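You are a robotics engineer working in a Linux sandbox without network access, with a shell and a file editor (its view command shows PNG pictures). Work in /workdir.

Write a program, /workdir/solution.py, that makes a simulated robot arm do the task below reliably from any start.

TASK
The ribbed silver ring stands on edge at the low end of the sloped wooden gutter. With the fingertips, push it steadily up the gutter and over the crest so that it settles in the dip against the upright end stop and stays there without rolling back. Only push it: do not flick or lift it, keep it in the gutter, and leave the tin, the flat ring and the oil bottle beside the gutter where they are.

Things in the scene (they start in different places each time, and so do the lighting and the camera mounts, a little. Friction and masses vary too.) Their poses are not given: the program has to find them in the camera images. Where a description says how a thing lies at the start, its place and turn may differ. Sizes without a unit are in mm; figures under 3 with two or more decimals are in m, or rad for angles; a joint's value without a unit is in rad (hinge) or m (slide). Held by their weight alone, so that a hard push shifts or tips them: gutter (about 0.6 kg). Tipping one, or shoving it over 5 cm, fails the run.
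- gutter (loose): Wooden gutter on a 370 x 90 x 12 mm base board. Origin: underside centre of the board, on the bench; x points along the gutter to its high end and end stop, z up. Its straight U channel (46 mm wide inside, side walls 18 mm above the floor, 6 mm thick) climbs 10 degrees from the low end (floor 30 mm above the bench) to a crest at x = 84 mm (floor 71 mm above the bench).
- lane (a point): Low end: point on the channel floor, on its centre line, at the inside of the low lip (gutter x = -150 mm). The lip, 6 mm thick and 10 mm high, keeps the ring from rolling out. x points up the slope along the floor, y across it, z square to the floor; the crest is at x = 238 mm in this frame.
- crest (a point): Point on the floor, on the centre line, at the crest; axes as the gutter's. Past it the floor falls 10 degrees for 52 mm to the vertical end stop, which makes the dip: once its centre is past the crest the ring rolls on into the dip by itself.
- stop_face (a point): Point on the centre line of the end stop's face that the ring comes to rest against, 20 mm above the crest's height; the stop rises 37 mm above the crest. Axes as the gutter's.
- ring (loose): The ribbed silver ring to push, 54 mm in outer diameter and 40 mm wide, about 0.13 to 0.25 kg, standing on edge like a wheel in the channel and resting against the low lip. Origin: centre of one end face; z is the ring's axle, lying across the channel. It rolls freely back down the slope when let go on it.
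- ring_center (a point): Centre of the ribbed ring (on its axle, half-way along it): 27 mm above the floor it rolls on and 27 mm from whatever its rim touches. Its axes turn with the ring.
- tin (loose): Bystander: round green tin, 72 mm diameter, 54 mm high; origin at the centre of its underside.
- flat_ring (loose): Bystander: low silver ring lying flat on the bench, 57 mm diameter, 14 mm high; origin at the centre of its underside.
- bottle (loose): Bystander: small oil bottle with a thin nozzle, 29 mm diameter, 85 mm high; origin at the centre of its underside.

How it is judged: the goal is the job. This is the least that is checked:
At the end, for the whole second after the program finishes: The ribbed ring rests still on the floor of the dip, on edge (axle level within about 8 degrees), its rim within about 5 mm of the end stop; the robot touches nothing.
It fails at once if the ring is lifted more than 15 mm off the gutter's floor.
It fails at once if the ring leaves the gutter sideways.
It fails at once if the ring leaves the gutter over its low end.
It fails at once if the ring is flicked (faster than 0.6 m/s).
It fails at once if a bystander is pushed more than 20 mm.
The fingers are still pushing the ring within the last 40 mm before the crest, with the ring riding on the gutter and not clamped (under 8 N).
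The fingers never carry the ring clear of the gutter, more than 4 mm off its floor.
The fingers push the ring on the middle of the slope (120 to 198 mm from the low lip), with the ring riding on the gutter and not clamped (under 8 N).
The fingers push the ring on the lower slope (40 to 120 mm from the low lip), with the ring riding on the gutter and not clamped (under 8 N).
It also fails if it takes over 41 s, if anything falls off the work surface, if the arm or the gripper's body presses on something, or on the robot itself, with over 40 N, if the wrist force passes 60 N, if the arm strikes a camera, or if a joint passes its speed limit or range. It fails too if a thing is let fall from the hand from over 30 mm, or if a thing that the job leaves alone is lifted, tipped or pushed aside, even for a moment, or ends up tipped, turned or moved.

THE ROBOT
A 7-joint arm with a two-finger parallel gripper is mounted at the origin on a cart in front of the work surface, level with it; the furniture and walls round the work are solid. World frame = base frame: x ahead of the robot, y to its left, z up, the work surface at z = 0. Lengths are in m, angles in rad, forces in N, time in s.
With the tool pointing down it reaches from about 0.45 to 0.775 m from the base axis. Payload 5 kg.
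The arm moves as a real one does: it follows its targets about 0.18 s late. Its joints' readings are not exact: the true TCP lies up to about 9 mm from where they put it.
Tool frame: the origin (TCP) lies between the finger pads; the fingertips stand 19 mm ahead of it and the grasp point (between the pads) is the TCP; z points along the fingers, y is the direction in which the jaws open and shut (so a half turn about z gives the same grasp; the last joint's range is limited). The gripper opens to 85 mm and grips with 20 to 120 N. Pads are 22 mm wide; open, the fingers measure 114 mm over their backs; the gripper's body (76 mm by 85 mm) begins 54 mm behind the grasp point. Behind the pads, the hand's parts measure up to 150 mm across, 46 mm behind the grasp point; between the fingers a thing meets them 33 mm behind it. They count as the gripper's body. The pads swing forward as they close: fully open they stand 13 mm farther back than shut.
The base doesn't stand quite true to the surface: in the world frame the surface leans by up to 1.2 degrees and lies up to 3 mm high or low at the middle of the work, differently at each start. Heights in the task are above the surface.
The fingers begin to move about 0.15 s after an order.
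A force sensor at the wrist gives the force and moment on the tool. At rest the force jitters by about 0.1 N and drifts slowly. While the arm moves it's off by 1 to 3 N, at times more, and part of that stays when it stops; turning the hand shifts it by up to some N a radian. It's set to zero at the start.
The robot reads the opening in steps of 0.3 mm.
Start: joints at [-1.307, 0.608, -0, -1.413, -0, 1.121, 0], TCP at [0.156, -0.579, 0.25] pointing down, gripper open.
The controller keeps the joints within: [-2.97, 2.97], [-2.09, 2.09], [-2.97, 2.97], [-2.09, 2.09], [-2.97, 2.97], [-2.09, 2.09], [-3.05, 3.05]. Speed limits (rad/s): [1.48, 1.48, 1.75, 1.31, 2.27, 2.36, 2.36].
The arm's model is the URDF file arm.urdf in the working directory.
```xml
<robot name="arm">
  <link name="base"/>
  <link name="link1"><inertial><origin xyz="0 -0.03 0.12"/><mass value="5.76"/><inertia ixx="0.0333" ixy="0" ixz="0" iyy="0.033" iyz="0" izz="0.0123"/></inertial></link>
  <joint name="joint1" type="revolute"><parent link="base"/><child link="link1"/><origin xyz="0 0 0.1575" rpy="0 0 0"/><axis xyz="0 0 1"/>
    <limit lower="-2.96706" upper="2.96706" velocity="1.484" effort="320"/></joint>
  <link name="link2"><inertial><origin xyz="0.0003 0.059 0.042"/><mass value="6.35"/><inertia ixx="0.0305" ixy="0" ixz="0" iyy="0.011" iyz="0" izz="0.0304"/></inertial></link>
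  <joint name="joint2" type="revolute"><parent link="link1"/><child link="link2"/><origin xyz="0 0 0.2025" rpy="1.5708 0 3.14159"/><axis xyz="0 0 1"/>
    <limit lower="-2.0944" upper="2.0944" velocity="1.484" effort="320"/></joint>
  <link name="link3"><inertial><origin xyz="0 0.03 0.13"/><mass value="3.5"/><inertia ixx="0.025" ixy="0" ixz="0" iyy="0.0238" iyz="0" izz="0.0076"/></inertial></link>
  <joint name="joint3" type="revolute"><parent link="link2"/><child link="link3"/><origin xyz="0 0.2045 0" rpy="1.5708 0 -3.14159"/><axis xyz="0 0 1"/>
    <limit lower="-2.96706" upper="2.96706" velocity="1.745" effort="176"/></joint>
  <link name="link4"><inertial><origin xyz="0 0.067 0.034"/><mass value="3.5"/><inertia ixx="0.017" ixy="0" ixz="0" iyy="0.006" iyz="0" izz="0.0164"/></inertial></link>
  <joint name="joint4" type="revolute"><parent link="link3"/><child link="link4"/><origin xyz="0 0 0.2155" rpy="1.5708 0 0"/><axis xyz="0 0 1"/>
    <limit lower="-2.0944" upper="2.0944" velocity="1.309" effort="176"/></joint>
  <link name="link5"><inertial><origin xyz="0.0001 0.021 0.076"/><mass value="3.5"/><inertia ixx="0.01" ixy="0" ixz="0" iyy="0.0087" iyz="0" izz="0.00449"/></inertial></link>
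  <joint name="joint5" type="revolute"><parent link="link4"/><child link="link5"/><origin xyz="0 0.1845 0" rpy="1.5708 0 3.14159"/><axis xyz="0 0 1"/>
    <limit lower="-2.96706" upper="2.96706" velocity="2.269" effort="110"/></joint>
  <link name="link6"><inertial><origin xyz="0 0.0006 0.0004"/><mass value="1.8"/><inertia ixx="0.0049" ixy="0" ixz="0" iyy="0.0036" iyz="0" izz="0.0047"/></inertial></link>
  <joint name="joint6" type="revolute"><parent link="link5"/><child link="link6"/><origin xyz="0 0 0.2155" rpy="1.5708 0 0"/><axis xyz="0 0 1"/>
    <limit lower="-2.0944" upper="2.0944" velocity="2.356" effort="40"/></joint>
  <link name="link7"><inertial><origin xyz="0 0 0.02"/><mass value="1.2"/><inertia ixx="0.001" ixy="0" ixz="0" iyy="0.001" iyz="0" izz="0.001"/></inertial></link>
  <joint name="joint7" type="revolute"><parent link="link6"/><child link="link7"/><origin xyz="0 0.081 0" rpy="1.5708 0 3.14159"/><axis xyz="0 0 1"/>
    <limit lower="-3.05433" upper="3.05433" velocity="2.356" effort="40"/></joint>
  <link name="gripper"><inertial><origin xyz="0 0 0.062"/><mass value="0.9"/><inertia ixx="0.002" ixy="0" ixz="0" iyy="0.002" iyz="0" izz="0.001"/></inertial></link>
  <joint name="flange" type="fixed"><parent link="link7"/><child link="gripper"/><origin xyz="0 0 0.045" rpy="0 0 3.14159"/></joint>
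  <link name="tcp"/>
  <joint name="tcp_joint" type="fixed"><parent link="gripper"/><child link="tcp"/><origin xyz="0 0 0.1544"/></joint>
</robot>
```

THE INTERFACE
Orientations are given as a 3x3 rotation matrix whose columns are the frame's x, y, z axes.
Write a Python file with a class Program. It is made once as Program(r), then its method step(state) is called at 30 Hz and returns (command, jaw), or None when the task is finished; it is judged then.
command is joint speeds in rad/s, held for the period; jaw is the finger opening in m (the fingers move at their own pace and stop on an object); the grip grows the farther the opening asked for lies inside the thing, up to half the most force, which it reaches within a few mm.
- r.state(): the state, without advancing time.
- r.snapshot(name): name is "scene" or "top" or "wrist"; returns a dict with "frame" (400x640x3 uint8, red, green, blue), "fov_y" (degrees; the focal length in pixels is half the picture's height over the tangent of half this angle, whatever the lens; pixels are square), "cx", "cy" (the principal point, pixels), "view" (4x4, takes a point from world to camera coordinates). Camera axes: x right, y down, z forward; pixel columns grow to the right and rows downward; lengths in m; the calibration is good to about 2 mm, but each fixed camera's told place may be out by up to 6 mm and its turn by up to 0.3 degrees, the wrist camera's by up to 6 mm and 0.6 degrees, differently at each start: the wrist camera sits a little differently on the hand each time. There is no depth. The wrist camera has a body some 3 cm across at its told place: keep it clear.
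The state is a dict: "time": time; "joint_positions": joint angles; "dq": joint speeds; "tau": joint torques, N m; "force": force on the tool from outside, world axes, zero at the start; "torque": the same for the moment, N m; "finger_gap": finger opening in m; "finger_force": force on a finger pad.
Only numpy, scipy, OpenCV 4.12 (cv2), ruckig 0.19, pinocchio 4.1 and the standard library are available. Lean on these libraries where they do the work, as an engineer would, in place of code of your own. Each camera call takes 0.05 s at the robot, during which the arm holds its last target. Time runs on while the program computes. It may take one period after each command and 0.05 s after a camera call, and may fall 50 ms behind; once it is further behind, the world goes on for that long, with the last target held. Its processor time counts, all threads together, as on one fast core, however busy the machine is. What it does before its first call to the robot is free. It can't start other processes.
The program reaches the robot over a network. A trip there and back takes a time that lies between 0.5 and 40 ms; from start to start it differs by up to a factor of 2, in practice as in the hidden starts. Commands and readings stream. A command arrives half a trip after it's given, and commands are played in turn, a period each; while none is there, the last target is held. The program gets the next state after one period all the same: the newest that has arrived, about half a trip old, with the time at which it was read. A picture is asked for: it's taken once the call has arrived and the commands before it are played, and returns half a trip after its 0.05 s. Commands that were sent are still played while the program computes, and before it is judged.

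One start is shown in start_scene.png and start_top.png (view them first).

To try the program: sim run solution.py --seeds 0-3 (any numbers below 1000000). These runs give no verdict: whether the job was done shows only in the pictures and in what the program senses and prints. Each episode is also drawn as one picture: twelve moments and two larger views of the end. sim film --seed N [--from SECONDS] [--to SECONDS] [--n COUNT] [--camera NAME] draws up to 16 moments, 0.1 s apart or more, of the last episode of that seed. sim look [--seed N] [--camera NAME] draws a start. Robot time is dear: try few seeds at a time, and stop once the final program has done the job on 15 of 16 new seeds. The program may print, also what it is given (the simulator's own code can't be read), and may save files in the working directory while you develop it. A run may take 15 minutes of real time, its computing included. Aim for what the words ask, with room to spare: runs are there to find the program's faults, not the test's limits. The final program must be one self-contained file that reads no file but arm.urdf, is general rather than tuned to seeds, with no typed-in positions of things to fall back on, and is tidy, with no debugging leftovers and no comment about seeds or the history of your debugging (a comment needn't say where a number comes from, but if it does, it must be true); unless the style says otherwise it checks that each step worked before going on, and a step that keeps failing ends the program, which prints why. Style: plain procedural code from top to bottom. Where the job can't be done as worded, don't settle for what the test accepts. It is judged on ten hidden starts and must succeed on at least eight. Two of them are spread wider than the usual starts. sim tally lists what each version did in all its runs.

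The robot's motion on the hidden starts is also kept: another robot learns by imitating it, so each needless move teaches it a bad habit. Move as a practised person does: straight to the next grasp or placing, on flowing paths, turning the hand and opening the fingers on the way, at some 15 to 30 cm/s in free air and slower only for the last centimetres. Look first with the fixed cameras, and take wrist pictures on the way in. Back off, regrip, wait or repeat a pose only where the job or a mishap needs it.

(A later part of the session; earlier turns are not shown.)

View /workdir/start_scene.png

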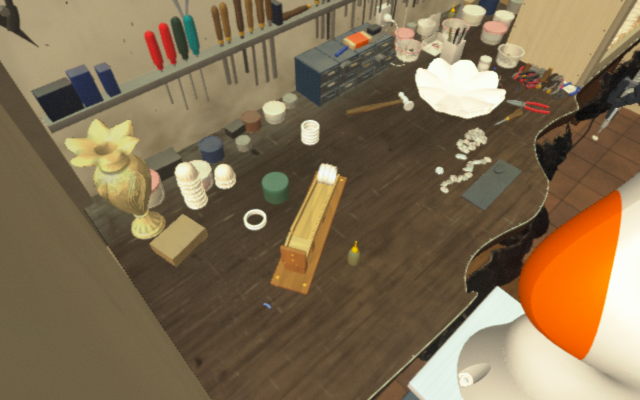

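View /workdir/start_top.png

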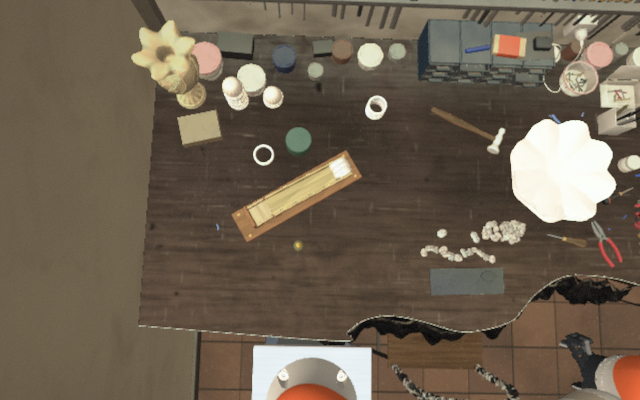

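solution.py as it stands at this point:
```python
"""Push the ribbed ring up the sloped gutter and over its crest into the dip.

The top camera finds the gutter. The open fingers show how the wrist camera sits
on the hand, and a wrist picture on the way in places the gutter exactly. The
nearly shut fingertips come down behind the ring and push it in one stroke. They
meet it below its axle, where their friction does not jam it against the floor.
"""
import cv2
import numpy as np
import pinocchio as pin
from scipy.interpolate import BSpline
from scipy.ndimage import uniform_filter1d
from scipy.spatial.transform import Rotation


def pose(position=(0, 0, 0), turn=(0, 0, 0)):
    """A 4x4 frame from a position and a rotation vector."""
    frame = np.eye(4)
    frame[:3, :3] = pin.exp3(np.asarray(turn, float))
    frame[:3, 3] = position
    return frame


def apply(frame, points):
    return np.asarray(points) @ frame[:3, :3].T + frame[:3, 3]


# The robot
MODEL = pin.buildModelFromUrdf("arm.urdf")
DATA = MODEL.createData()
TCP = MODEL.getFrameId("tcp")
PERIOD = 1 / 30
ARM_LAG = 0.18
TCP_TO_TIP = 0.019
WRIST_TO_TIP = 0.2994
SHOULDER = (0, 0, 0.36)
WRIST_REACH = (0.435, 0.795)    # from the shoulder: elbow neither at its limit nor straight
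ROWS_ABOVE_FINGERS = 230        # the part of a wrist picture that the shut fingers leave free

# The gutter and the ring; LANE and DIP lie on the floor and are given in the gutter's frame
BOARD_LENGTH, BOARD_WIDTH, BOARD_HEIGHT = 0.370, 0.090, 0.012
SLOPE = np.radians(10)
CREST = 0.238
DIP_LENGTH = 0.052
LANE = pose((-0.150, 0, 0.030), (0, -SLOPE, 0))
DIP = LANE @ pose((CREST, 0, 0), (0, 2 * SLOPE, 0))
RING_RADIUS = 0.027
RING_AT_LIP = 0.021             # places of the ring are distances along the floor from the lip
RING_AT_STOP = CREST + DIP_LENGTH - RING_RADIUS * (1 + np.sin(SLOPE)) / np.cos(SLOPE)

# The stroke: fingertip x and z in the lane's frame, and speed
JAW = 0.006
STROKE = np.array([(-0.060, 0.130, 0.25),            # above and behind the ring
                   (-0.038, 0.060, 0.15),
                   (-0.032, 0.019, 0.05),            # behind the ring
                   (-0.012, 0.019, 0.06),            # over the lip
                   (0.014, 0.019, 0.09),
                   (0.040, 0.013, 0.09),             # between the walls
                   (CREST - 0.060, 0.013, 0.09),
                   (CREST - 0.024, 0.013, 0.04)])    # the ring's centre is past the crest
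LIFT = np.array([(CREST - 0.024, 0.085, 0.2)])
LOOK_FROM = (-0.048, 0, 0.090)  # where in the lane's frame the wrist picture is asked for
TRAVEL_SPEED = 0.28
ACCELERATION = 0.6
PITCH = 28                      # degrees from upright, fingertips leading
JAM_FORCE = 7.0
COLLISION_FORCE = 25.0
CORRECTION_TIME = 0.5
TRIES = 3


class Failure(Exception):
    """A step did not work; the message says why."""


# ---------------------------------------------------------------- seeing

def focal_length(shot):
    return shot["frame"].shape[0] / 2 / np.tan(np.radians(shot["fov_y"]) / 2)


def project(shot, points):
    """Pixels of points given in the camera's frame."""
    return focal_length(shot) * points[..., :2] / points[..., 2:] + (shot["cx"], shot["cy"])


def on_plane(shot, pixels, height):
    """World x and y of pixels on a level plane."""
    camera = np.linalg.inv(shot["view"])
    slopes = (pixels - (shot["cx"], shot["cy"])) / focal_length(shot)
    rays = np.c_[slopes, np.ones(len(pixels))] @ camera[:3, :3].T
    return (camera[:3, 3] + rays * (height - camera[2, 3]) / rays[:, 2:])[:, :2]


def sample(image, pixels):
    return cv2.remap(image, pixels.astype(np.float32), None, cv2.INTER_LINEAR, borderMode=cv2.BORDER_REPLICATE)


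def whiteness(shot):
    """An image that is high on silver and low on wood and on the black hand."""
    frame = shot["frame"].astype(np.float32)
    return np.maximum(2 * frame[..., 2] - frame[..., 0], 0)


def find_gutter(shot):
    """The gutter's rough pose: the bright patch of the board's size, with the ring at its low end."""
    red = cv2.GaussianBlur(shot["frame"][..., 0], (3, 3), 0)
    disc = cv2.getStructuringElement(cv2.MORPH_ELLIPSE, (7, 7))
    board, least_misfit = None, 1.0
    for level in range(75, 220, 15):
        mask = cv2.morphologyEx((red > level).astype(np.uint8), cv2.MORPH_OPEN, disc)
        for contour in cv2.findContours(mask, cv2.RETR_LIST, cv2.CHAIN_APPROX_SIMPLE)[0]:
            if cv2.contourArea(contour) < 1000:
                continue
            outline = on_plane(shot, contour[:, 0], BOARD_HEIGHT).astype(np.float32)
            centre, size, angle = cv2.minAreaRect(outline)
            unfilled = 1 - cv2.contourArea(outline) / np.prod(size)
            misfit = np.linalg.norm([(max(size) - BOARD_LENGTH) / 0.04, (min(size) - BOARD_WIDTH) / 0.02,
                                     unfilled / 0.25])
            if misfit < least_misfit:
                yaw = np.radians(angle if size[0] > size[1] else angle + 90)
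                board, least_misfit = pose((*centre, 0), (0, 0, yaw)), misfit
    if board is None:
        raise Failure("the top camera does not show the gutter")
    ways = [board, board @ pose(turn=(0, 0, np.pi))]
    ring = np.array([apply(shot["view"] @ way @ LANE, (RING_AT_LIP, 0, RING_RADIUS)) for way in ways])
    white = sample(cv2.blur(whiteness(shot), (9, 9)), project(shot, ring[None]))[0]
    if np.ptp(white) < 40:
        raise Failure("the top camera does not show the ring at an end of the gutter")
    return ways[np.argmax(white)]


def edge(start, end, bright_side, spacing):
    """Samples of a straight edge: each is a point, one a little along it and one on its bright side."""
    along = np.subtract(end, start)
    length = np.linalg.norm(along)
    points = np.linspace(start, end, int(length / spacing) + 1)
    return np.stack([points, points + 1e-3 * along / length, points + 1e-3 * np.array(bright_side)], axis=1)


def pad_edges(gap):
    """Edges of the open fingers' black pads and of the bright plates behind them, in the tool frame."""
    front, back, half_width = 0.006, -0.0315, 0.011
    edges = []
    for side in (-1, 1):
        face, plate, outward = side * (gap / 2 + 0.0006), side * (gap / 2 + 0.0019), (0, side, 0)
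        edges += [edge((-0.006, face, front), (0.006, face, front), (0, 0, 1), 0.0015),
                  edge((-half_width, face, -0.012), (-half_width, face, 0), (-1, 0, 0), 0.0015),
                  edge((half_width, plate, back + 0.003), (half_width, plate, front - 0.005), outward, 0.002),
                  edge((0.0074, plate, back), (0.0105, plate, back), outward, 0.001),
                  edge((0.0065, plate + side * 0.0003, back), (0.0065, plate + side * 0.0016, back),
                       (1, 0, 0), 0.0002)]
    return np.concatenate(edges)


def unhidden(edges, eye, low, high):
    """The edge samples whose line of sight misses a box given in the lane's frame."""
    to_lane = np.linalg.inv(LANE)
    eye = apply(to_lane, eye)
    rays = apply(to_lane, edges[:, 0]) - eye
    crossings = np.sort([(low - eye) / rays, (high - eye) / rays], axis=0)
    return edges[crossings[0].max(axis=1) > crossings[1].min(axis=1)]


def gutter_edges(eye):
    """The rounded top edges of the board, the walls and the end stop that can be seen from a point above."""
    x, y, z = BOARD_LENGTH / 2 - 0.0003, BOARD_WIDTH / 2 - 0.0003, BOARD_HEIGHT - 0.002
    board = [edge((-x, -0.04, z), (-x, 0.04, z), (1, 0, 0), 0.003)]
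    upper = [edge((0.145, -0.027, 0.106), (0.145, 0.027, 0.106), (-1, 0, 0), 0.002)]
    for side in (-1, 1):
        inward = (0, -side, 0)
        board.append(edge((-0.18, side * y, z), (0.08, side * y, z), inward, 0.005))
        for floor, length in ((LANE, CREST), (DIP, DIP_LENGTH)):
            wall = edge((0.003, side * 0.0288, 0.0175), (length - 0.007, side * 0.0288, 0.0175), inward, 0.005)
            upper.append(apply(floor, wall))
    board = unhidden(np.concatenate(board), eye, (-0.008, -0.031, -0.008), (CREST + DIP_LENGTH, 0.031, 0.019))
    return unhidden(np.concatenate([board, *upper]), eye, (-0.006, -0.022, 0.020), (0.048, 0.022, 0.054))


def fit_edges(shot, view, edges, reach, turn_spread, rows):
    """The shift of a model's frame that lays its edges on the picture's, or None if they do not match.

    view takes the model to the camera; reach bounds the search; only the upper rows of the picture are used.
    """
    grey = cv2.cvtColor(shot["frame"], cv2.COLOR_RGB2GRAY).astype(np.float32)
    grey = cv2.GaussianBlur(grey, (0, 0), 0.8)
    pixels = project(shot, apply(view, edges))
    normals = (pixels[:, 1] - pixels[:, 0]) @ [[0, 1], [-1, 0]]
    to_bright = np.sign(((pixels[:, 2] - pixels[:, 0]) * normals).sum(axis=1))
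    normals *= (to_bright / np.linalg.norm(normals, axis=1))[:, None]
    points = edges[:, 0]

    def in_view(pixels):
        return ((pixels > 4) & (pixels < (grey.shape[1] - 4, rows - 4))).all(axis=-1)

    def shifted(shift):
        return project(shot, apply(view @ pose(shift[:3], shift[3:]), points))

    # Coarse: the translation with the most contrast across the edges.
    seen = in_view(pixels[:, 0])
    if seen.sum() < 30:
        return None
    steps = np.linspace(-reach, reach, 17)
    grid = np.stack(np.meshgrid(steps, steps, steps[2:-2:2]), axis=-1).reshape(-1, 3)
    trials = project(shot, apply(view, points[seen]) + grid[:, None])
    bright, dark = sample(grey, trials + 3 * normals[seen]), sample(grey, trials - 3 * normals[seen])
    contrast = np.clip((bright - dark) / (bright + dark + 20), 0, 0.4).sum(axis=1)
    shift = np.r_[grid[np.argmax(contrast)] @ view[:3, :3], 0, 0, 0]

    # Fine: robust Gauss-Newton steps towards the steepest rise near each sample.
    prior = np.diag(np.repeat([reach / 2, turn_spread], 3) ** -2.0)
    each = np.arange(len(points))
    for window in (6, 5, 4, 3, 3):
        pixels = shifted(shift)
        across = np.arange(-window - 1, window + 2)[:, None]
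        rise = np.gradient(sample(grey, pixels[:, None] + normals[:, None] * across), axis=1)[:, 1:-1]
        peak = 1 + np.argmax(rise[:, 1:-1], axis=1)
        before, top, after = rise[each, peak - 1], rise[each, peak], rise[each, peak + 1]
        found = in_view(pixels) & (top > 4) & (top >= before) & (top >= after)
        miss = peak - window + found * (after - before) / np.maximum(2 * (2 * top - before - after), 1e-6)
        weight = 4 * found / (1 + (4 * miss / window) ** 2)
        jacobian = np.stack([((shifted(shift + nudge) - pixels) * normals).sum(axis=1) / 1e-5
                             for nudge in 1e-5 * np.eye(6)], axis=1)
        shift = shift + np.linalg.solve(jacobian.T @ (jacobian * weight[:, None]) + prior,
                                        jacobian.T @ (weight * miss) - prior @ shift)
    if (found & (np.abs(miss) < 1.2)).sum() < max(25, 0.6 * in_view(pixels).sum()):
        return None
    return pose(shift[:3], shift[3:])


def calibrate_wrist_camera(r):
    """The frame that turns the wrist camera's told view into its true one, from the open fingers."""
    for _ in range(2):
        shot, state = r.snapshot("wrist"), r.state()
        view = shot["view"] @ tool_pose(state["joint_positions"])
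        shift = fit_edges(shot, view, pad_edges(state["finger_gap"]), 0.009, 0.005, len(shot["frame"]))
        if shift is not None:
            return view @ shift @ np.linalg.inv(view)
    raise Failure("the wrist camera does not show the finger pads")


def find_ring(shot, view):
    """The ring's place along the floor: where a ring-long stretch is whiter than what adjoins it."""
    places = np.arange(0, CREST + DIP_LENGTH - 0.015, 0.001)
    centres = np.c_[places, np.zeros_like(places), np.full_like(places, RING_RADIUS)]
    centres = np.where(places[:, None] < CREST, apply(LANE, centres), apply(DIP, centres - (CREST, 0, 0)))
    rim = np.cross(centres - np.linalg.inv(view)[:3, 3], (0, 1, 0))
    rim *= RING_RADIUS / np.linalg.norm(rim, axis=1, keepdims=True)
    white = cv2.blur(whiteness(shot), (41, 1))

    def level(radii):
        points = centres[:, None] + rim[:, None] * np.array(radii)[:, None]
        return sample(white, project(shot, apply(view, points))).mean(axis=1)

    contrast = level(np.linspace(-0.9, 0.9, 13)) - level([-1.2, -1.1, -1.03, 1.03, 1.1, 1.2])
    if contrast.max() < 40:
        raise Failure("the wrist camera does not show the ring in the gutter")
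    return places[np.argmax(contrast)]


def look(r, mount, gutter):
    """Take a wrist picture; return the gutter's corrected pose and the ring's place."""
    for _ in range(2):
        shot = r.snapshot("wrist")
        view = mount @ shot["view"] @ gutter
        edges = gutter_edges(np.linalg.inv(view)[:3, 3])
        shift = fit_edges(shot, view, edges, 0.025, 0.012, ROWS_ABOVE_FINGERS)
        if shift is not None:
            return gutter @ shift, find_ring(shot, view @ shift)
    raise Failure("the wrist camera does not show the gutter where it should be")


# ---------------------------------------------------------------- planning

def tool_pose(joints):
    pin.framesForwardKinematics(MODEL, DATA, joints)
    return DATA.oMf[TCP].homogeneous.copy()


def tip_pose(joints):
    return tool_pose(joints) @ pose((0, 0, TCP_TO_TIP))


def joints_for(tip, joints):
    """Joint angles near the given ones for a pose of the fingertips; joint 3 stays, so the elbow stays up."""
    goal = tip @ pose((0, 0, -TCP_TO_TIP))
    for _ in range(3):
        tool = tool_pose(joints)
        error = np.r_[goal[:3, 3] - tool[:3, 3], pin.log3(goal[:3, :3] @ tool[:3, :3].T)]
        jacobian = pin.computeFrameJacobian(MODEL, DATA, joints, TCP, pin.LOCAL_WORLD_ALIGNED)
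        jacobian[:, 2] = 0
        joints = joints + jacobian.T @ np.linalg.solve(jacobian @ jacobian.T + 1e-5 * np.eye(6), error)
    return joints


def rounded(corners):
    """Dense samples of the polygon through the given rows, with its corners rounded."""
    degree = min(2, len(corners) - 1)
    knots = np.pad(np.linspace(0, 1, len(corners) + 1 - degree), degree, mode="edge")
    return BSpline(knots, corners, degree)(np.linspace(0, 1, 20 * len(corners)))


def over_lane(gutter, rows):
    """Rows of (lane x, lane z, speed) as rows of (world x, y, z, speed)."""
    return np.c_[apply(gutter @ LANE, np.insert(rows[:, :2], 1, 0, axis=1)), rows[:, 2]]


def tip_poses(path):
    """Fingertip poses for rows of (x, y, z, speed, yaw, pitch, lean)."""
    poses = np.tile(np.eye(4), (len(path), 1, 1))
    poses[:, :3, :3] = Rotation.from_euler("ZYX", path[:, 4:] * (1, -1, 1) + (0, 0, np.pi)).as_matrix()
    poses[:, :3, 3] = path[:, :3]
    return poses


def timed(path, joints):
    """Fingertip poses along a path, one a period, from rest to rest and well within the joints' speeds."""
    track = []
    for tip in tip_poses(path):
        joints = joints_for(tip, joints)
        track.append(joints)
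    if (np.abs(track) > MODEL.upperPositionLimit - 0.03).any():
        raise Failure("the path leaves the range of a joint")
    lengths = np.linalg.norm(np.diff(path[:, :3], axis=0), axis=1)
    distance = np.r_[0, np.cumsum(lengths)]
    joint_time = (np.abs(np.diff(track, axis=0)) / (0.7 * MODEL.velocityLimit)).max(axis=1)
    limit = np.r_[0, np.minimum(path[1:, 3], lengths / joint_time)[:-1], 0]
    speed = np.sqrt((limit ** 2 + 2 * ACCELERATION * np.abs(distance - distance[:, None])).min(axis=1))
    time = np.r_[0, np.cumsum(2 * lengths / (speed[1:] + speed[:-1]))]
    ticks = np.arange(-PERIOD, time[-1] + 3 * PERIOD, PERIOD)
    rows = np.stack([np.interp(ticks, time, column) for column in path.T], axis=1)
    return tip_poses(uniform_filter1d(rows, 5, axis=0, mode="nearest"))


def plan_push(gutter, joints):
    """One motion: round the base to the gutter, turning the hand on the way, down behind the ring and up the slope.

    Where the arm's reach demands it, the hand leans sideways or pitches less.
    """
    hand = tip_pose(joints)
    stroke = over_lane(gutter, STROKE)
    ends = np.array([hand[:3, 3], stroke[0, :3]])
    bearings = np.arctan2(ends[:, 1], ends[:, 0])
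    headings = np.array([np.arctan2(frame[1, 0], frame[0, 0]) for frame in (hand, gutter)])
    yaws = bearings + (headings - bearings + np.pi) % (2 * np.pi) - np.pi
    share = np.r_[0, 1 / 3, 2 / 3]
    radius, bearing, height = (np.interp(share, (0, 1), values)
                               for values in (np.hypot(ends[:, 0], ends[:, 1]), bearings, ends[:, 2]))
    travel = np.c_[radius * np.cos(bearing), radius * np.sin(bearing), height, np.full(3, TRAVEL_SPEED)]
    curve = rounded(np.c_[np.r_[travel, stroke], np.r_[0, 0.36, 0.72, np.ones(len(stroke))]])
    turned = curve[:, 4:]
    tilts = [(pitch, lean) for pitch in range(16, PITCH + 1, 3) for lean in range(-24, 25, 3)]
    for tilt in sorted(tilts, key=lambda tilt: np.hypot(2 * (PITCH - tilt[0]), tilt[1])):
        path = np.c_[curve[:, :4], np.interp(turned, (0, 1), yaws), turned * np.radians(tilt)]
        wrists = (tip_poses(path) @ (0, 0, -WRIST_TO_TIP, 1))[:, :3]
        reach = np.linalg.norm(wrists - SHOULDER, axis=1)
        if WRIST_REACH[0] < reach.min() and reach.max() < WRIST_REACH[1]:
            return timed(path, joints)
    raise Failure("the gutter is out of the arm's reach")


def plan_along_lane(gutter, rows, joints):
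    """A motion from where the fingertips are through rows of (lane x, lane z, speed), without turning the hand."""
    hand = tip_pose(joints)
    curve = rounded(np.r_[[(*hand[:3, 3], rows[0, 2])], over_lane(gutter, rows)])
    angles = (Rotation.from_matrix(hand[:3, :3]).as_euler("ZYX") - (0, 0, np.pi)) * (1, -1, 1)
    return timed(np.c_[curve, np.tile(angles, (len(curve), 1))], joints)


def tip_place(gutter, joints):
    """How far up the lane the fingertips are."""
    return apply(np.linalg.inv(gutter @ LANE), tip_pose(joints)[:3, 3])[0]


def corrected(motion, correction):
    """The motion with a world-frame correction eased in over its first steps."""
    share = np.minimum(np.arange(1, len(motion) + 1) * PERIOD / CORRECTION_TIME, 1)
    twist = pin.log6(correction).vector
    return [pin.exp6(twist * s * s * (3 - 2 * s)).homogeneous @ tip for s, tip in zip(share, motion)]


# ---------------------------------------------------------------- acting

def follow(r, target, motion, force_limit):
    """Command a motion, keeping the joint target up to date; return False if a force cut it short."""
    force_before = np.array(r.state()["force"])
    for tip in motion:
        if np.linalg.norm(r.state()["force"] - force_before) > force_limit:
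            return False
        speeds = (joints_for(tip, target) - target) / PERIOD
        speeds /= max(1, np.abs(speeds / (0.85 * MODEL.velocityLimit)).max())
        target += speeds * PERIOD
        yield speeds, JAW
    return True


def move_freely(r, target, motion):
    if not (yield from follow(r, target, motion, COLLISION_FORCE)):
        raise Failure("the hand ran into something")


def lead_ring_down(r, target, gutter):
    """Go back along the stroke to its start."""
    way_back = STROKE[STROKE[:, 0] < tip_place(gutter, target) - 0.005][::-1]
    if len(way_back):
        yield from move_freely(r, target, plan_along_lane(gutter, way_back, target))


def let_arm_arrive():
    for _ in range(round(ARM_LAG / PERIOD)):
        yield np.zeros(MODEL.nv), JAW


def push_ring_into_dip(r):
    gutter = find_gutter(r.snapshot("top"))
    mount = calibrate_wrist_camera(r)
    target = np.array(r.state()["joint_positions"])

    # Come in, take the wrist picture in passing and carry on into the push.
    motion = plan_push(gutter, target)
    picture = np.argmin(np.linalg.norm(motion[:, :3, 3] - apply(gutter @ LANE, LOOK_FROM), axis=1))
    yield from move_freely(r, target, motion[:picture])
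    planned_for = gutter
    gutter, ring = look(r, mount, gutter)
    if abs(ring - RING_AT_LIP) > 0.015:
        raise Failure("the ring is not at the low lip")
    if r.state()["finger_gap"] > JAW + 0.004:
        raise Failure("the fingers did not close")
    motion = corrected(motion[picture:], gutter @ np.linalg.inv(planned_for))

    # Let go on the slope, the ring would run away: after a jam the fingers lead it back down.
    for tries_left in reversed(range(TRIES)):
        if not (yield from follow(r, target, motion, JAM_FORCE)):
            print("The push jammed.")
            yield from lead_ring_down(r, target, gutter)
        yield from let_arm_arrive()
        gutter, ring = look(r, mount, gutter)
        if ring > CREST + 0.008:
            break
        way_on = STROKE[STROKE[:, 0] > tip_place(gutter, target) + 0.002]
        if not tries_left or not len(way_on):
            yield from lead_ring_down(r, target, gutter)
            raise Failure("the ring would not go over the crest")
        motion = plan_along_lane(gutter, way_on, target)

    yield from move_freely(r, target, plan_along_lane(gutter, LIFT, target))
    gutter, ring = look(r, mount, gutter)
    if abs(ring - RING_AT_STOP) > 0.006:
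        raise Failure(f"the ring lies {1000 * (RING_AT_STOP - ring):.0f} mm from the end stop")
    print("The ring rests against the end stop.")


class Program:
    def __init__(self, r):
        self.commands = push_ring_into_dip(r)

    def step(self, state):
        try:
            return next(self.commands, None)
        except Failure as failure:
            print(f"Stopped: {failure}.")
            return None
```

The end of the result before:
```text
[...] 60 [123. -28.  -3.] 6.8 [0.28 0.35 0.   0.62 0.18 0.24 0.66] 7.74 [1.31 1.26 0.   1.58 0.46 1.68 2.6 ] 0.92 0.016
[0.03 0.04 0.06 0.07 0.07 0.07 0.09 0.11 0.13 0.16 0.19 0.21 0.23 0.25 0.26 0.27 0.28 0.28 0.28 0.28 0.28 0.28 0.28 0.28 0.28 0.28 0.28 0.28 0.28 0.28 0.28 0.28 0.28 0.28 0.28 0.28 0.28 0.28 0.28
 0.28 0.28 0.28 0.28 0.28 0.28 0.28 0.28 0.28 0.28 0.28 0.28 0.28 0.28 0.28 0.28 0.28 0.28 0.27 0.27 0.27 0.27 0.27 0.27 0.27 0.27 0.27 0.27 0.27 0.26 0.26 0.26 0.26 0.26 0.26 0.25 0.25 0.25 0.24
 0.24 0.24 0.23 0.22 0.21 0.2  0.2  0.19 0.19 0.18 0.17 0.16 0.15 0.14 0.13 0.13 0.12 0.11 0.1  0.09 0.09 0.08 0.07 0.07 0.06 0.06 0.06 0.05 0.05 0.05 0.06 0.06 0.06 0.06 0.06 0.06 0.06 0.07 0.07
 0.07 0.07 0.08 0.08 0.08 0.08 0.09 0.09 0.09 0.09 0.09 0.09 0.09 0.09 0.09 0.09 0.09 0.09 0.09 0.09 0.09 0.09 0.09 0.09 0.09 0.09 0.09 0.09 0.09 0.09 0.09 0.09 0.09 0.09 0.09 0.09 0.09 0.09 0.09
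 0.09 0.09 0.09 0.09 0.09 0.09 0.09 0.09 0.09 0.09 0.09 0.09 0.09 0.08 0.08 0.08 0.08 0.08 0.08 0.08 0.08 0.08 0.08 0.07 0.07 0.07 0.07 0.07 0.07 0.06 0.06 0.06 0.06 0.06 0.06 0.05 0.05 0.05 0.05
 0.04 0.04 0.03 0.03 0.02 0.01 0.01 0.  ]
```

```bash
cd /workdir; python3 - <<'E'
s=open('solution.py').read()
s=s.replace("LOOK_FROM = (-0.048, 0, 0.090)","LOOK_FROM = (-0.066, 0, 0.122)")
s=s.replace("edge((0.145, -0.027, 0.106), (0.145, 0.027, 0.106)","edge((0.1455, -0.027, 0.106), (0.1455, 0.027, 0.106)")
s=s.replace('''    shift = np.r_[grid[np.argmax(contrast)] @''','''    shift = np.r_[grid[np.argmax(contrast - ((grid / reach) ** 2).sum(axis=1) / 2)] @''')
open('solution.py','w').write(s)
E
cat > hook.py <<'E'

import pickle, time as _time
LOG={'shots':[],'st':[],'looks':[],'cmd':[]}
_look=look
def look(r,mount,gutter,*a):
    LOG['mount']=mount; LOG.setdefault('G0',gutter)
    g,ring=_look(r,mount,gutter,*a); D=np.linalg.inv(gutter)@g
    p=np.array([-.15,0,.04] if ring<.1 else [.08,0,.08])
    print('look t=%.2f'%r.state()['time'],'shift',((apply(D,p)-p)*1e3).round(1),np.degrees(pin.log3(D[:3,:3])).round(2),'ring',round(ring*1e3))
    LOG['looks'].append((gutter,g,ring,len(LOG['st']),len(LOG['shots'])-1)); return g,ring
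_follow=follow
def follow(r,target,*a):
    LOG['target']=target
    return (yield from _follow(r,target,*a))
class Rec:
    def __init__(s,r): s.r=r; s.state=r.state
    def snapshot(s,n):
        x=s.r.snapshot(n); LOG['shots'].append({**x,'name':n,'state':s.r.state()}); return x
def touch(r):
    G=LOG['looks'][0][1]; L=G@LANE; q=LOG['target']
    def line(p,v):
        T=tip_pose(q); w=apply(L,p); n=max(2,int(np.linalg.norm(w-T[:3,3])/v*30)); M=np.tile(T,(n,1,1)); M[:,:3,3]=np.linspace(T[:3,3],w,n); return M
    for name,a,b in (('z hi',(.19,0,.012),(.19,0,-.004)),('y+',(.17,.005,.015),(.17,.02,.015)),('z lo',(.04,0,.012),(.04,0,-.004)),('x lip',(.02,0,.009),(.002,0,.009))):
        yield from _follow(r,q,line(a,.1),20)
        for _ in range(14): yield np.zeros(7),JAW
        hit=not (yield from _follow(r,q,line(b,.008),1.0))
        c=apply(np.linalg.inv(L)@tip_pose(r.state()['joint_positions']),[(x,y,0) for x in(-.011,.011) for y in (-JAW/2-.0076,JAW/2+.0076)])*1e3
        print(name,hit,'zmin %.1f ymax %.1f xmin %.1f'%(c[:,2].min(),c[:,1].max(),c[:,0].min()))
        yield from _follow(r,q,line((a[0],0,.015),.05),20)
class Program:
    def __init__(s,r):
        s.r=r; s.g=s.run(Rec(r))
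    def run(s,r):
        try: yield from push_ring_into_dip(r)
        except Failure as e: print('FAIL',e)
        LOG['n']=len(LOG['st'])
        if TOUCH and LOG['looks']: yield from touch(r)
        G=find_gutter(LOG['shots'][0]); name='d/r_%d_%d_%d.pkl'%(G[0,3]*1e3,G[1,3]*1e3,np.degrees(np.arctan2(G[1,0],G[0,0]))); print(name)
        pickle.dump(LOG,open(name,'wb'))
    def step(s,st):
        LOG['st'].append(st); return next(s.g,None)
E
(cat solution.py; echo "TOUCH=True"; cat hook.py) > dev.py; sim run dev.py --seeds 2-3
```

```text
seed 2: ran (19.49 s)
  peaks (forces smoothed over 0.04 s; joint_speed as a share of its limit): {'wrist_N': 17.59, 'joint_speed': 0.69}
  printed:
    look t=2.15 shift [-8.4 -5.4 -1.3] [-0.12 -0.88  0.01] ring 21
    look t=6.52 shift [3.5 1.2 0.8] [ 0.07 -0.38  0.07] ring 258
    look t=7.42 shift [-4.1  0.2  8.3] [ 0.5  -0.57  0.22] ring 260
    The ring rests against the end stop.
    z hi True zmin -0.7 ymax 10.6 xmin 179.5
    y+ True zmin 11.6 ymax 25.0 xmin 159.5
    z lo True zmin -0.9 ymax 10.6 xmin 29.6
    x lip True zmin 5.6 ymax 10.6 xmin 0.7
    d/r_602_-77_60.pkl
seed 3: ran (18.06 s)
  peaks (forces smoothed over 0.04 s; joint_speed as a share of its limit): {'wrist_N': 15.78, 'joint_speed': 0.7}
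  printed:
    look t=2.42 shift [-1.8 -5.1 -2.5] [-1.36 -0.07 -0.73] ring 18
    FAIL the wrist camera does not show the gutter where it should be
    z hi True zmin -0.6 ymax 10.6 xmin 179.6
    y+ True zmin 11.6 ymax 24.4 xmin 159.5
    z lo True zmin -0.9 ymax 10.6 xmin 29.6
    x lip True zmin 5.6 ymax 10.6 xmin 2.4
    d/r_474_37_95.pkl
seed 2 drawn, picture: /workdir/pics/film_7_2.png
seed 3 drawn, picture: /workdir/pics/film_7_3.png
2 run
```

```bash
cd /workdir; cat > an.py <<'E'
from solution import *
import pickle,sys
np.set_printoptions(precision=1,suppress=True,linewidth=200)
rows=[]
V='-v' in sys.argv
for fn in [a for a in sys.argv[1:] if a!='-v']:
    L=pickle.load(open(fn,'rb')); A=np.linalg.inv(L['looks'][0][1]@LANE); st=L['st'][:L['n']]
    P=np.array([(A@tip_pose(s['joint_positions']))[:3,3] for s in st])*1e3; F=np.array([s['force'] for s in st])@A[:3,:3].T;T=np.array([s['time'] for s in st])
    k=L['looks'][0][3]
    if V: print(np.c_[T,P,F][k::5])
    pre=F[(P[:,0]>-36)&(P[:,0]<-22)].mean(0); m=(P[:,0]>-17)&(P[:,0]<200); mid=(P[:,0]>50)&(P[:,0]<180)
    print(fn,'T %.1f'%T[-1],'push mean',F[mid].mean(0)-pre,'max %.1f'%np.linalg.norm(F[m]-pre,axis=1).max(),'guard max %.1f'%np.linalg.norm(F[k:]-F[k],axis=1).max(),'z over lip %.1f'%P[(P[:,0]>-17)&(P[:,0]<11),2].min(),'|y| %.1f'%abs(P[m,1]).max(),'gaps',np.round(np.diff(T)[np.diff(T)>.05]*1e3))
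    ims=[s['frame'][...,::-1] for s in L['shots'][2:5]]; rows.append(np.hstack(ims+[ims[0]*0]*(3-len(ims))))
cv2.imwrite('m.png',np.vstack(rows))
E
python3 an.py -v d/r_*
```

View /workdir/m.png

View /workdir/pics/film_7_2.png

```text
[[  2.5 -86.   17.7 137.6   0.8  -0.9  -0.5]
 [  2.6 -65.3   8.1 121.1  -0.3  -0.3  -0.5]
 [  2.8 -49.3   2.5  94.5  -0.9  -0.3  -0. ]
 [  3.  -40.9   0.6  67.2  -0.5   0.8  -1.1]
 [  3.1 -36.2   0.   45.5   0.2   1.3  -0.9]
 [  3.3 -32.1  -0.   30.5  -0.7  -0.4  -0.8]
 [  3.5 -26.    0.   22.1  -0.5   0.9  -0.7]
 [  3.6 -17.4  -0.   19.5  -0.6   0.2  -0.7]
 [  3.8  -7.2  -0.1  19.1  -1.8  -0.2   0.6]
 [  4.    4.8  -0.1  18.8  -1.4  -0.1   0.5]
 [  4.1  18.6  -0.1  17.3  -1.8  -0.2   0.5]
 [  4.3  33.2  -0.1  15.3  -1.4  -0.3   0.1]
 [  4.5  48.1  -0.1  14.2  -1.2   0.8   0.7]
 [  4.6  63.1  -0.1  13.5  -1.2   0.3  -0.2]
 [  4.8  78.   -0.1  13.3  -2.    0.3   0. ]
 [  5.   93.   -0.1  13.1  -1.    1.3  -0.3]
 [  5.1 108.   -0.1  13.1  -2.   -0.4   0.1]
 [  5.3 122.9  -0.1  13.   -1.8   0.2  -0.9]
 [  5.5 137.7  -0.1  13.   -1.4  -0.3   0.6]
 [  5.6 151.9  -0.2  13.   -1.3  -0.1  -0.1]
 [  5.8 165.5  -0.1  13.   -1.8   0.1  -0. ]
 [  6.  178.2  -0.1  13.   -1.2  -0.1   0.1]
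 [  6.1 189.6  -0.1  13.   -1.7  -0.    0.3]
 [  6.3 199.7  -0.1  13.   -0.8   0.1   0.1]
 [  6.5 208.   -0.1  13.   -1.    0.2   0.2]
 [  6.6 212.6   0.   13.    0.3  -0.    0.1]]
d/r_474_37_95.pkl T 6.7 push mean [-0.6 -0.2  0.6] max 2.1 guard max 3.4 z over lip 18.4 |y| 0.2 gaps [150. 100.]
[[  2.2 -80.2   6.5 137.2   4.4  -0.3  -2.1]
 [  2.4 -58.3   5.3 119.9   1.2   0.2   1. ]
 [  2.5 -44.4   3.2  93.1   0.4  -0.2   0.6]
 [  2.7 -39.1   1.   66.4  -0.6   0.8  -0.5]
 [  2.9 -35.8   0.1  45.2  -0.1   0.9  -0.6]
 [  3.  -32.    0.   30.3  -0.5  -0.1  -0.4]
 [  3.2 -25.9   0.   22.   -0.4  -0.3  -0.1]
 [  3.4 -17.2   0.   19.5  -0.4  -0.7   0.5]
 [  3.5  -7.   -0.1  19.1  -0.2  -0.1   1.1]
 [  3.7   5.   -0.1  18.8  -2.3  -0.2   1.4]
 [  3.9  18.8  -0.1  17.3  -1.    0.5   1.8]
 [  4.   33.4  -0.1  15.3  -0.9  -0.   -0.4]
 [  4.2  48.3  -0.1  14.1  -1.4   1.6   0.9]
 [  4.3  63.3  -0.1  13.5  -1.2   0.5   0.1]
 [  4.5  78.2  -0.1  13.2  -1.1   1.    1.5]
 [  4.7  93.3  -0.1  13.   -1.4   0.1   1.4]
 [  4.8 108.2  -0.1  13.   -0.5   0.2  -0.2]
 [  5.  123.2  -0.1  13.   -1.3   0.6  -0.3]
 [  5.2 137.9  -0.1  13.   -1.5  -0.1  -0.3]
 [  5.3 152.2  -0.1  13.   -0.9   0.3  -0. ]
 [  5.5 165.7  -0.1  13.   -1.6   1.    0.9]
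 [  5.7 178.4  -0.1  13.   -0.9  -0.6   0. ]
 [  5.8 189.8  -0.   13.   -1.6   0.1   0.7]
 [  6.  199.9  -0.   13.   -0.9   0.3   0.2]
 [  6.2 208.1  -0.   13.    0.    0.5   0.2]
 [  6.3 212.6  -0.   13.    0.5   0.2  -0. ]
 [  6.6 214.    0.   13.   -0.4  -0.   -0.2]
 [  6.8 214.    0.1  14.2   0.2  -0.3  -0.8]
 [  6.9 214.4   0.3  23.4  -0.2   0.1  -0.2]
 [  7.1 215.5   0.4  45.9   0.3   0.3   0.2]
 [  7.2 216.6   0.6  69.7  -0.4   0.3   1.5]]
d/r_602_-77_60.pkl T 7.3 push mean [-0.7  0.1  0.6] max 2.6 guard max 7.6 z over lip 18.3 |y| 0.1 gaps [150. 100. 100.]
```

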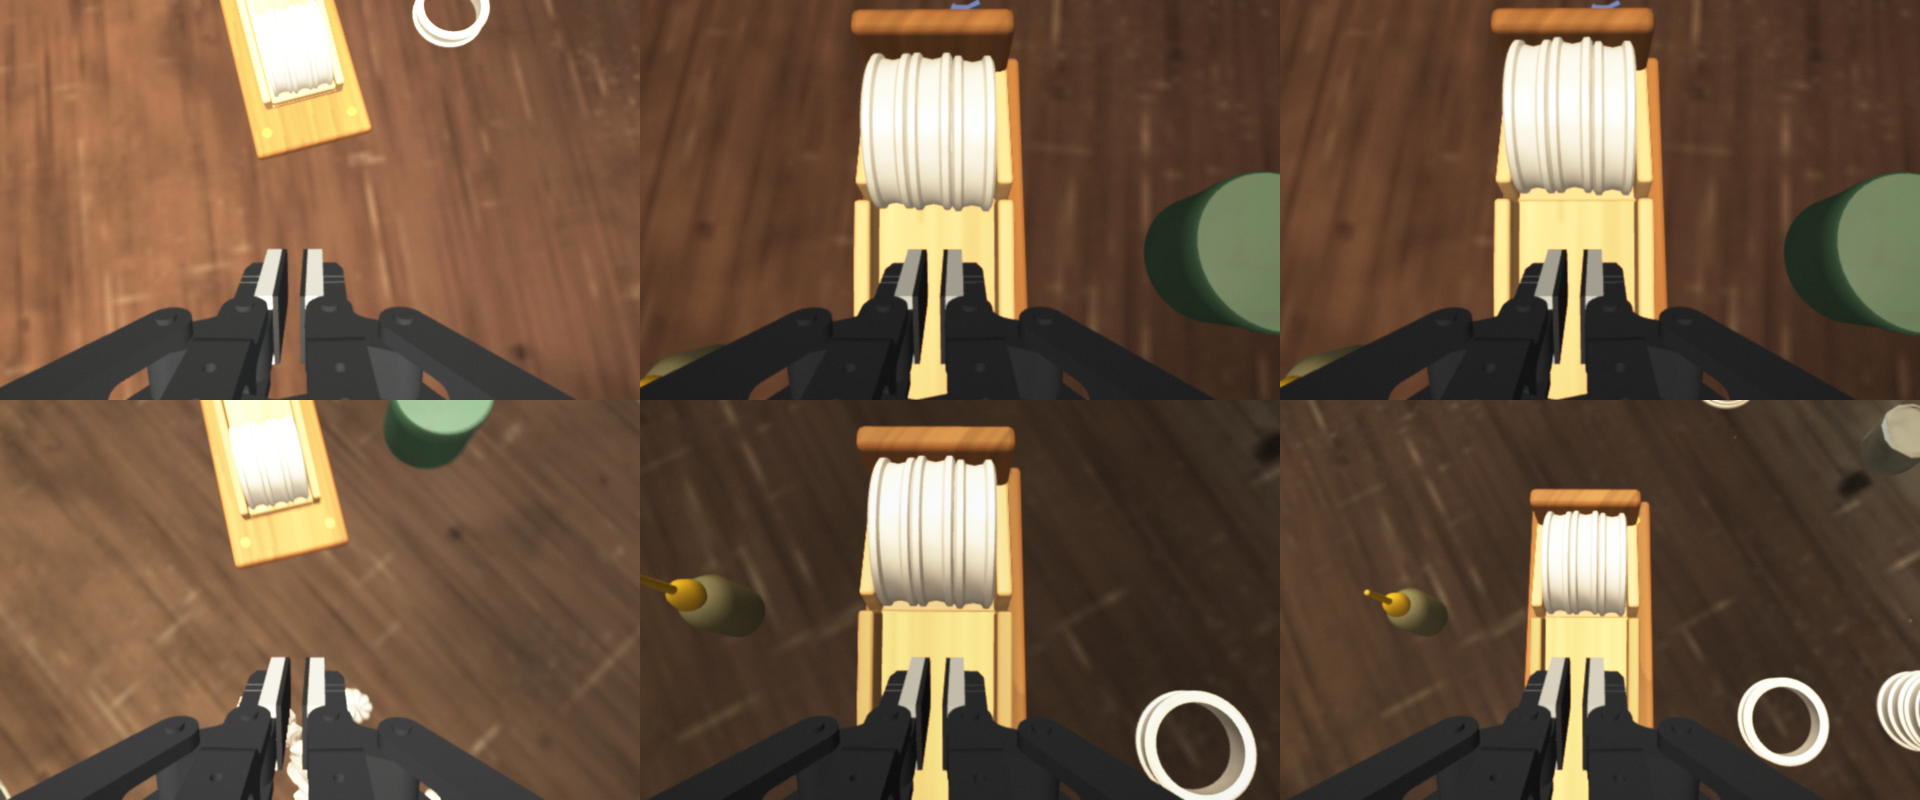

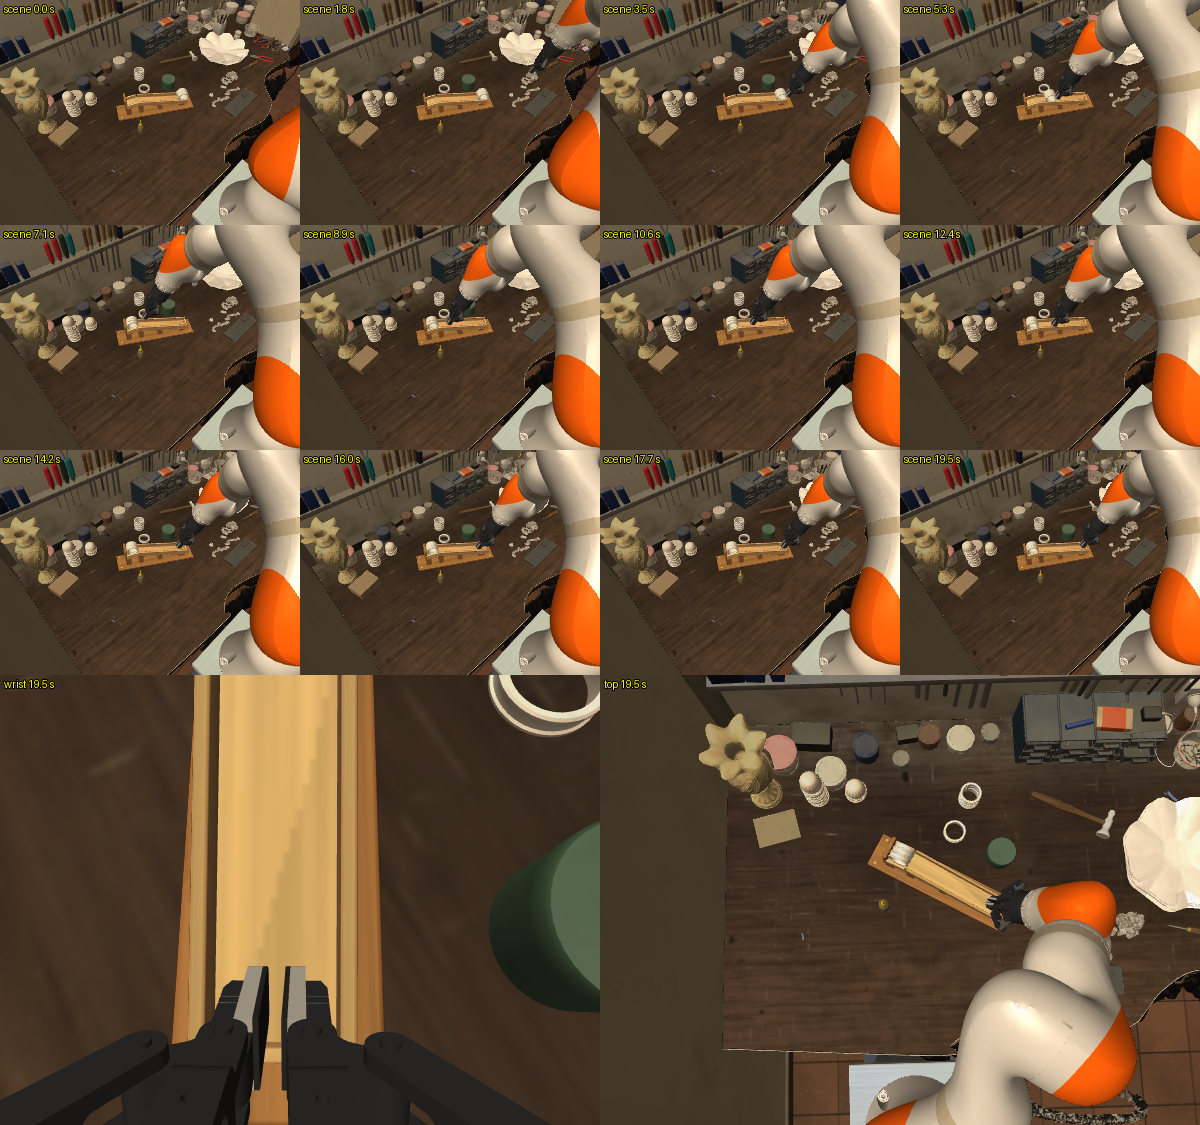

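```bash
cd /workdir; python3 - <<'E'
s=open('solution.py').read()
def rep(a,b):
    global s
    assert s.count(a)==1,a
    s=s.replace(a,b)
def block(a,b,new):
    global s
    s=s[:s.index(a)]+new+s[s.index(b):]
block("RING_AT_LIP =","# The stroke",'''RING_AT_LIP = 0.021             # a place of the ring is its centre's x in the lane's frame
RING_AT_STOP = CREST + 0.028
RING_AHEAD = 0.037              # of the fingertips' middle while they touch it

''')
rep("(CREST - 0.024, 0.013, 0.04)])","(CREST - 0.021, 0.013, 0.05)])")
block("LIFT =","TRAVEL_SPEED =",'''LOOK_FROM = (-0.052, 0, 0.102)  # where in the lane's frame the wrist picture is asked for
NUDGE = 0.010
LIFT = (0, 0.070, 0.2)
''')
block("def gutter_edges","def fit_edges",'''def gutter_edges(eye):
    """The rounded top edges of the board and the walls that can be seen from a point above the low end."""
    x, y, z = BOARD_LENGTH / 2 - 0.0003, BOARD_WIDTH / 2 - 0.0003, BOARD_HEIGHT - 0.002
    board, walls = [edge((-x, -0.04, z), (-x, 0.04, z), (1, 0, 0), 0.003)], []
    for side in (-1, 1):
        inward = (0, -side, 0)
        board.append(edge((-0.18, side * y, z), (0.08, side * y, z), inward, 0.004))
        walls.append(apply(LANE, edge((0, side * 0.0288, 0.0175), (0.23, side * 0.0288, 0.0175), inward, 0.004)))
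    channel_box = (-0.008, -0.031, -0.008), (CREST, 0.031, 0.019)
    ring_box = (-0.006, -0.022, 0.020), (0.048, 0.022, 0.054)
    return unhidden(np.concatenate([unhidden(np.concatenate(board), eye, *channel_box), *walls]), eye, *ring_box)


''')
rep("DIP_LENGTH = 0.052\n","")
rep("DIP = LANE @ pose((CREST, 0, 0), (0, 2 * SLOPE, 0))\n","")
rep("# The gutter and the ring; LANE and DIP lie on the floor and are given in the gutter's frame","# The gutter and the ring; LANE is given in the gutter's frame")
block('''def find_ring''',"    rim = np.cross",'''def find_ring(shot, gutter):
    """The ring's place in a wrist picture: where a ring-long stretch is whiter than what adjoins it."""
    view = shot["view"] @ gutter @ LANE
    places = np.arange(0, RING_AT_STOP + 0.03, 0.001)
    heights = RING_RADIUS - np.tan(2 * SLOPE) * np.maximum(places - CREST - RING_RADIUS * np.tan(SLOPE), 0)
    centres = np.c_[places, np.zeros_like(places), heights]
''')
block("def look(","# ---------------------------------------------------------------- planning",'''def wrist_picture(r, mount):
    shot = r.snapshot("wrist")
    return {**shot, "view": mount @ shot["view"]}


def locate_gutter(r, mount, rough):
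    """The gutter's exact pose, from a wrist picture of its low end with the ring lying there."""
    for _ in range(TRIES):
        shot = wrist_picture(r, mount)
        view = shot["view"] @ rough
        shift = fit_edges(shot, view, gutter_edges(np.linalg.inv(view)[:3, 3]), 0.028, 0.010, ROWS_ABOVE_FINGERS)
        if shift is not None and abs(find_ring(shot, rough @ shift) - RING_AT_LIP) < 0.010:
            return rough @ shift
    raise Failure("the wrist camera does not show the gutter's low end with the ring at its lip")


''')
rep("    for _ in range(2):\n        shot, state","    for _ in range(TRIES):\n        shot, state")
block("def timed","    lengths = np.linalg",'''def joint_track(poses, joints):
    track = []
    for tip in poses:
        joints = joints_for(tip, joints)
        track.append(joints)
    return np.array(track)


def reachable(path, joints):
    poses = tip_poses(path[::4])
    reach = np.linalg.norm((poses @ (0, 0, -WRIST_TO_TIP, 1))[:, :3] - SHOULDER, axis=1)
    return (WRIST_REACH[0] < reach.min() and reach.max() < WRIST_REACH[1]
            and (np.abs(joint_track(poses, joints)) < MODEL.upperPositionLimit - 0.06).all())


def timed(path, joints):
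    """Fingertip poses along a path, one a period, from rest to rest and well within the joints' speeds."""
    track = joint_track(tip_poses(path), joints)
''')
rep("np.r_[0, 0.36, 0.72,","np.r_[0, 0.38, 0.78,")
block("    tilts = [(pitch",'''    raise Failure("the gutter is out''','''    for skew, pitch, lean in sorted(HAND_ATTITUDES, key=awkwardness):
        angles = np.array([yaws[1] - yaws[0], 0, 0]) + np.radians([skew, pitch, lean])
        path = np.c_[curve[:, :4], (yaws[0], 0, 0) + turned * angles]
        if reachable(path, joints):
            return timed(path, joints)
''')
rep('''def plan_push''','''def awkwardness(attitude):
    skew, pitch, lean = attitude
    return np.linalg.norm([3 * skew, 2 * (PITCH - pitch), lean])


def plan_push''')
rep("JAM_FORCE = 7.0","HAND_ATTITUDES = list(product(range(-16, 17, 4), range(16, PITCH + 1, 3), range(-24, 25, 3)))   # skew, pitch, lean\nJAM_FORCE = 6.0")
rep('import cv2\n','from itertools import product\n\nimport cv2\n')
rep('''    force_before = np.array(r.state()["force"])
    for tip in motion:
        if np.linalg.norm(r.state()["force"] - force_before) > force_limit:''','''    forces = []
    for tip in motion:
        forces.append(np.array(r.state()["force"]))
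        if np.linalg.norm(np.mean(forces[-3:], axis=0) - np.median(forces, axis=0)) > force_limit:''')
block("    planned_for = gutter",'''class Program''','''    gutter = locate_gutter(r, mount, rough)
    if r.state()["finger_gap"] > JAW + 0.004:
        raise Failure("the fingers did not close")
    motion = corrected(motion[picture:], gutter @ np.linalg.inv(rough))

    # The push has worked once the ring has rolled away from the fingertips.
    for tries_left in reversed(range(TRIES)):
        pushed = yield from follow(r, target, motion, JAM_FORCE)
        fingertips = tip_place(gutter, target)
        if pushed:
            yield from let_arm_arrive()
            if find_ring(wrist_picture(r, mount), gutter) - fingertips > RING_AHEAD + 0.005:
                break
        if pushed and tries_left:
            print("The ring is still on the fingertips; pushing on.")
            motion = plan_along_lane(gutter, [(fingertips + NUDGE, *STROKE[-1, 1:])], target)
            continue
        yield from lead_ring_down(r, target, gutter)
        if not tries_left:
            raise Failure("the ring would not go over the crest")
        print("The push jammed; starting it again.")
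        gutter = locate_gutter(r, mount, gutter)
        motion = plan_along_lane(gutter, STROKE[1:], target)

    yield from move_freely(r, target, plan_along_lane(gutter, [(fingertips, LIFT_HEIGHT, TRAVEL_SPEED)], target))
    gap = RING_AT_STOP - find_ring(wrist_picture(r, mount), gutter)
    if gap > 0.005:
        raise Failure(f"the ring lies {1000 * gap:.0f} mm short of the end stop")
    print("The ring rests against the end stop.")


''')
rep("LIFT = (0, 0.070, 0.2)","LIFT_HEIGHT = 0.080")
rep('''    gutter = find_gutter(r.snap''','''    rough = find_gutter(r.snap''')
rep("plan_push(gutter, target)","plan_push(rough, target)")
rep("apply(gutter @ LANE, LOOK_FROM)","apply(rough @ LANE, LOOK_FROM)")
rep('''    hand = tip_pose(joints)
    curve =''','''    hand, rows = tip_pose(joints), np.array(rows)
    curve =''')
block("def lead_ring_down","def let_arm_arrive",'''def lead_ring_down(r, target, gutter):
    """Go back along the stroke to its start: let go on the slope, the ring would run away."""
    behind = STROKE[1:][STROKE[1:, 0] < tip_place(gutter, target) - 0.005]
    yield from move_freely(r, target, plan_along_lane(gutter, [*behind[::-1], STROKE[0]], target))
    yield from let_arm_arrive()


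''')
open('solution.py','w').write(s)
h=open('hook.py').read()
h=h[:h.index("_look=look")]+'''_loc=locate_gutter
def locate_gutter(r,mount,gutter):
    LOG['mount']=mount
    g=_loc(r,mount,gutter); D=np.linalg.inv(gutter)@g; p=np.array([-.15,0,.04])
    print('look t=%.2f'%r.state()['time'],'shift',((apply(D,p)-p)*1e3).round(1),np.degrees(pin.log3(D[:3,:3])).round(2))
    LOG['looks'].append((gutter,g,0,len(LOG['st']),len(LOG['shots'])-1)); return g
_fr=find_ring
def find_ring(*a):
    x=_fr(*a); print('ring',round(x*1e3),end='; '); return x
'''+h[h.index("_follow=follow"):]
open('hook.py','w').write(h)
E
cat > t6.py <<'E'
from solution import *
import solution,pickle,time,glob
np.set_printoptions(precision=2,suppress=True,linewidth=200)
for fn in glob.glob('d/r_*'):
    L=pickle.load(open(fn,'rb')); print([round(1e3*find_ring({**s,'view':L['mount']@s['view']},L['looks'][0][1])) for s in L['shots'][2:]])
w=L['shots'][1];q0=w['state']['joint_positions'];V=w['view']@tip_pose(q0)
rng=np.random.default_rng(0);out=[]
for i in range(400):
    rad=rng.uniform(.39,.69);b=rng.uniform(-.48,.48);y=np.radians(rng.uniform(38,140));G=pose((rad*np.cos(b),rad*np.sin(b),0),(0,0,y))
    lo,hi=(np.linalg.norm(apply(G,(x,0,0))) for x in(-.18,.07));t=time.time()
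    try: m=plan_push(G,q0)
    except Failure: print('unreach',round(rad,2),round(np.degrees(b)),round(np.degrees(y)),round(lo,2),round(hi,2));continue
    t=time.time()-t;Q=joint_track(m,q0)
    e=Rotation.from_matrix(G[:3,:3].T@m[-1,:3,:3]@np.diag([1,-1,-1])).as_euler('ZYX',degrees=True)
    k=np.argmin(np.linalg.norm(m[:,:3,3]-apply(G@LANE,LOOK_FROM),axis=1))
    px=project(w,apply(V@np.linalg.inv(m[k-5])@G,[(-.185,0,.01),(-.107,0,.06)]))
    out.append([*e,*px[0],px[1,1],t,len(m)/30,(abs(np.diff(Q,axis=0))*30/MODEL.velocityLimit).max(),abs(Q[:,5]).min(),abs(Q[:,6]).max(),lo])
o=np.array(out);print(len(o));print(np.percentile(o,[0,2,50,98,100],axis=0));print((abs(o[:,0])>1).mean())
E
python3 t6.py
```

```text
[21, 272, 270]
[18, 266, 273]
unreach 0.65 -26 112 0.79 0.6
unreach 0.46 21 44 0.3 0.53
unreach 0.67 -21 112 0.8 0.62
unreach 0.4 12 40 0.25 0.46
unreach 0.41 19 45 0.26 0.47
unreach 0.51 23 42 0.35 0.58
unreach 0.67 -21 126 0.83 0.62
unreach 0.55 -23 138 0.72 0.48
unreach 0.52 21 47 0.36 0.58
unreach 0.64 -4 138 0.79 0.59
unreach 0.54 22 47 0.38 0.6
unreach 0.56 -17 138 0.73 0.5
unreach 0.45 24 55 0.31 0.51
unreach 0.69 -13 123 0.83 0.64
unreach 0.52 19 46 0.37 0.58
unreach 0.44 17 40 0.28 0.5
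unreach 0.42 9 39 0.28 0.49
unreach 0.47 24 41 0.3 0.54
unreach 0.68 -24 118 0.83 0.63
unreach 0.52 19 39 0.36 0.58
unreach 0.45 24 58 0.32 0.51
unreach 0.63 -23 131 0.8 0.57
unreach 0.44 15 40 0.29 0.51
unreach 0.41 23 53 0.27 0.47
unreach 0.47 24 49 0.32 0.53
unreach 0.65 -8 133 0.8 0.6
unreach 0.48 15 40 0.32 0.54
unreach 0.68 -9 122 0.81 0.64
372
[[-16.   -28.   -24.   236.18 154.68   9.33   0.02   5.73   0.33   0.47   1.59   0.31]
 [ -8.   -28.   -24.   245.45 163.13  21.08   0.02   5.83   0.42   0.55   1.92   0.34]
 [ -0.   -28.    -0.   313.59 187.71  52.27   0.02   6.47   0.71   0.84   2.41   0.56]
 [  0.   -16.    24.   359.22 200.64  67.6    0.09   7.42   0.71   0.95   2.95   0.78]
 [ 16.   -16.    24.   374.32 205.45  72.59   0.12   7.97   0.72   0.97   3.     0.8 ]]
0.08602150537634409
```

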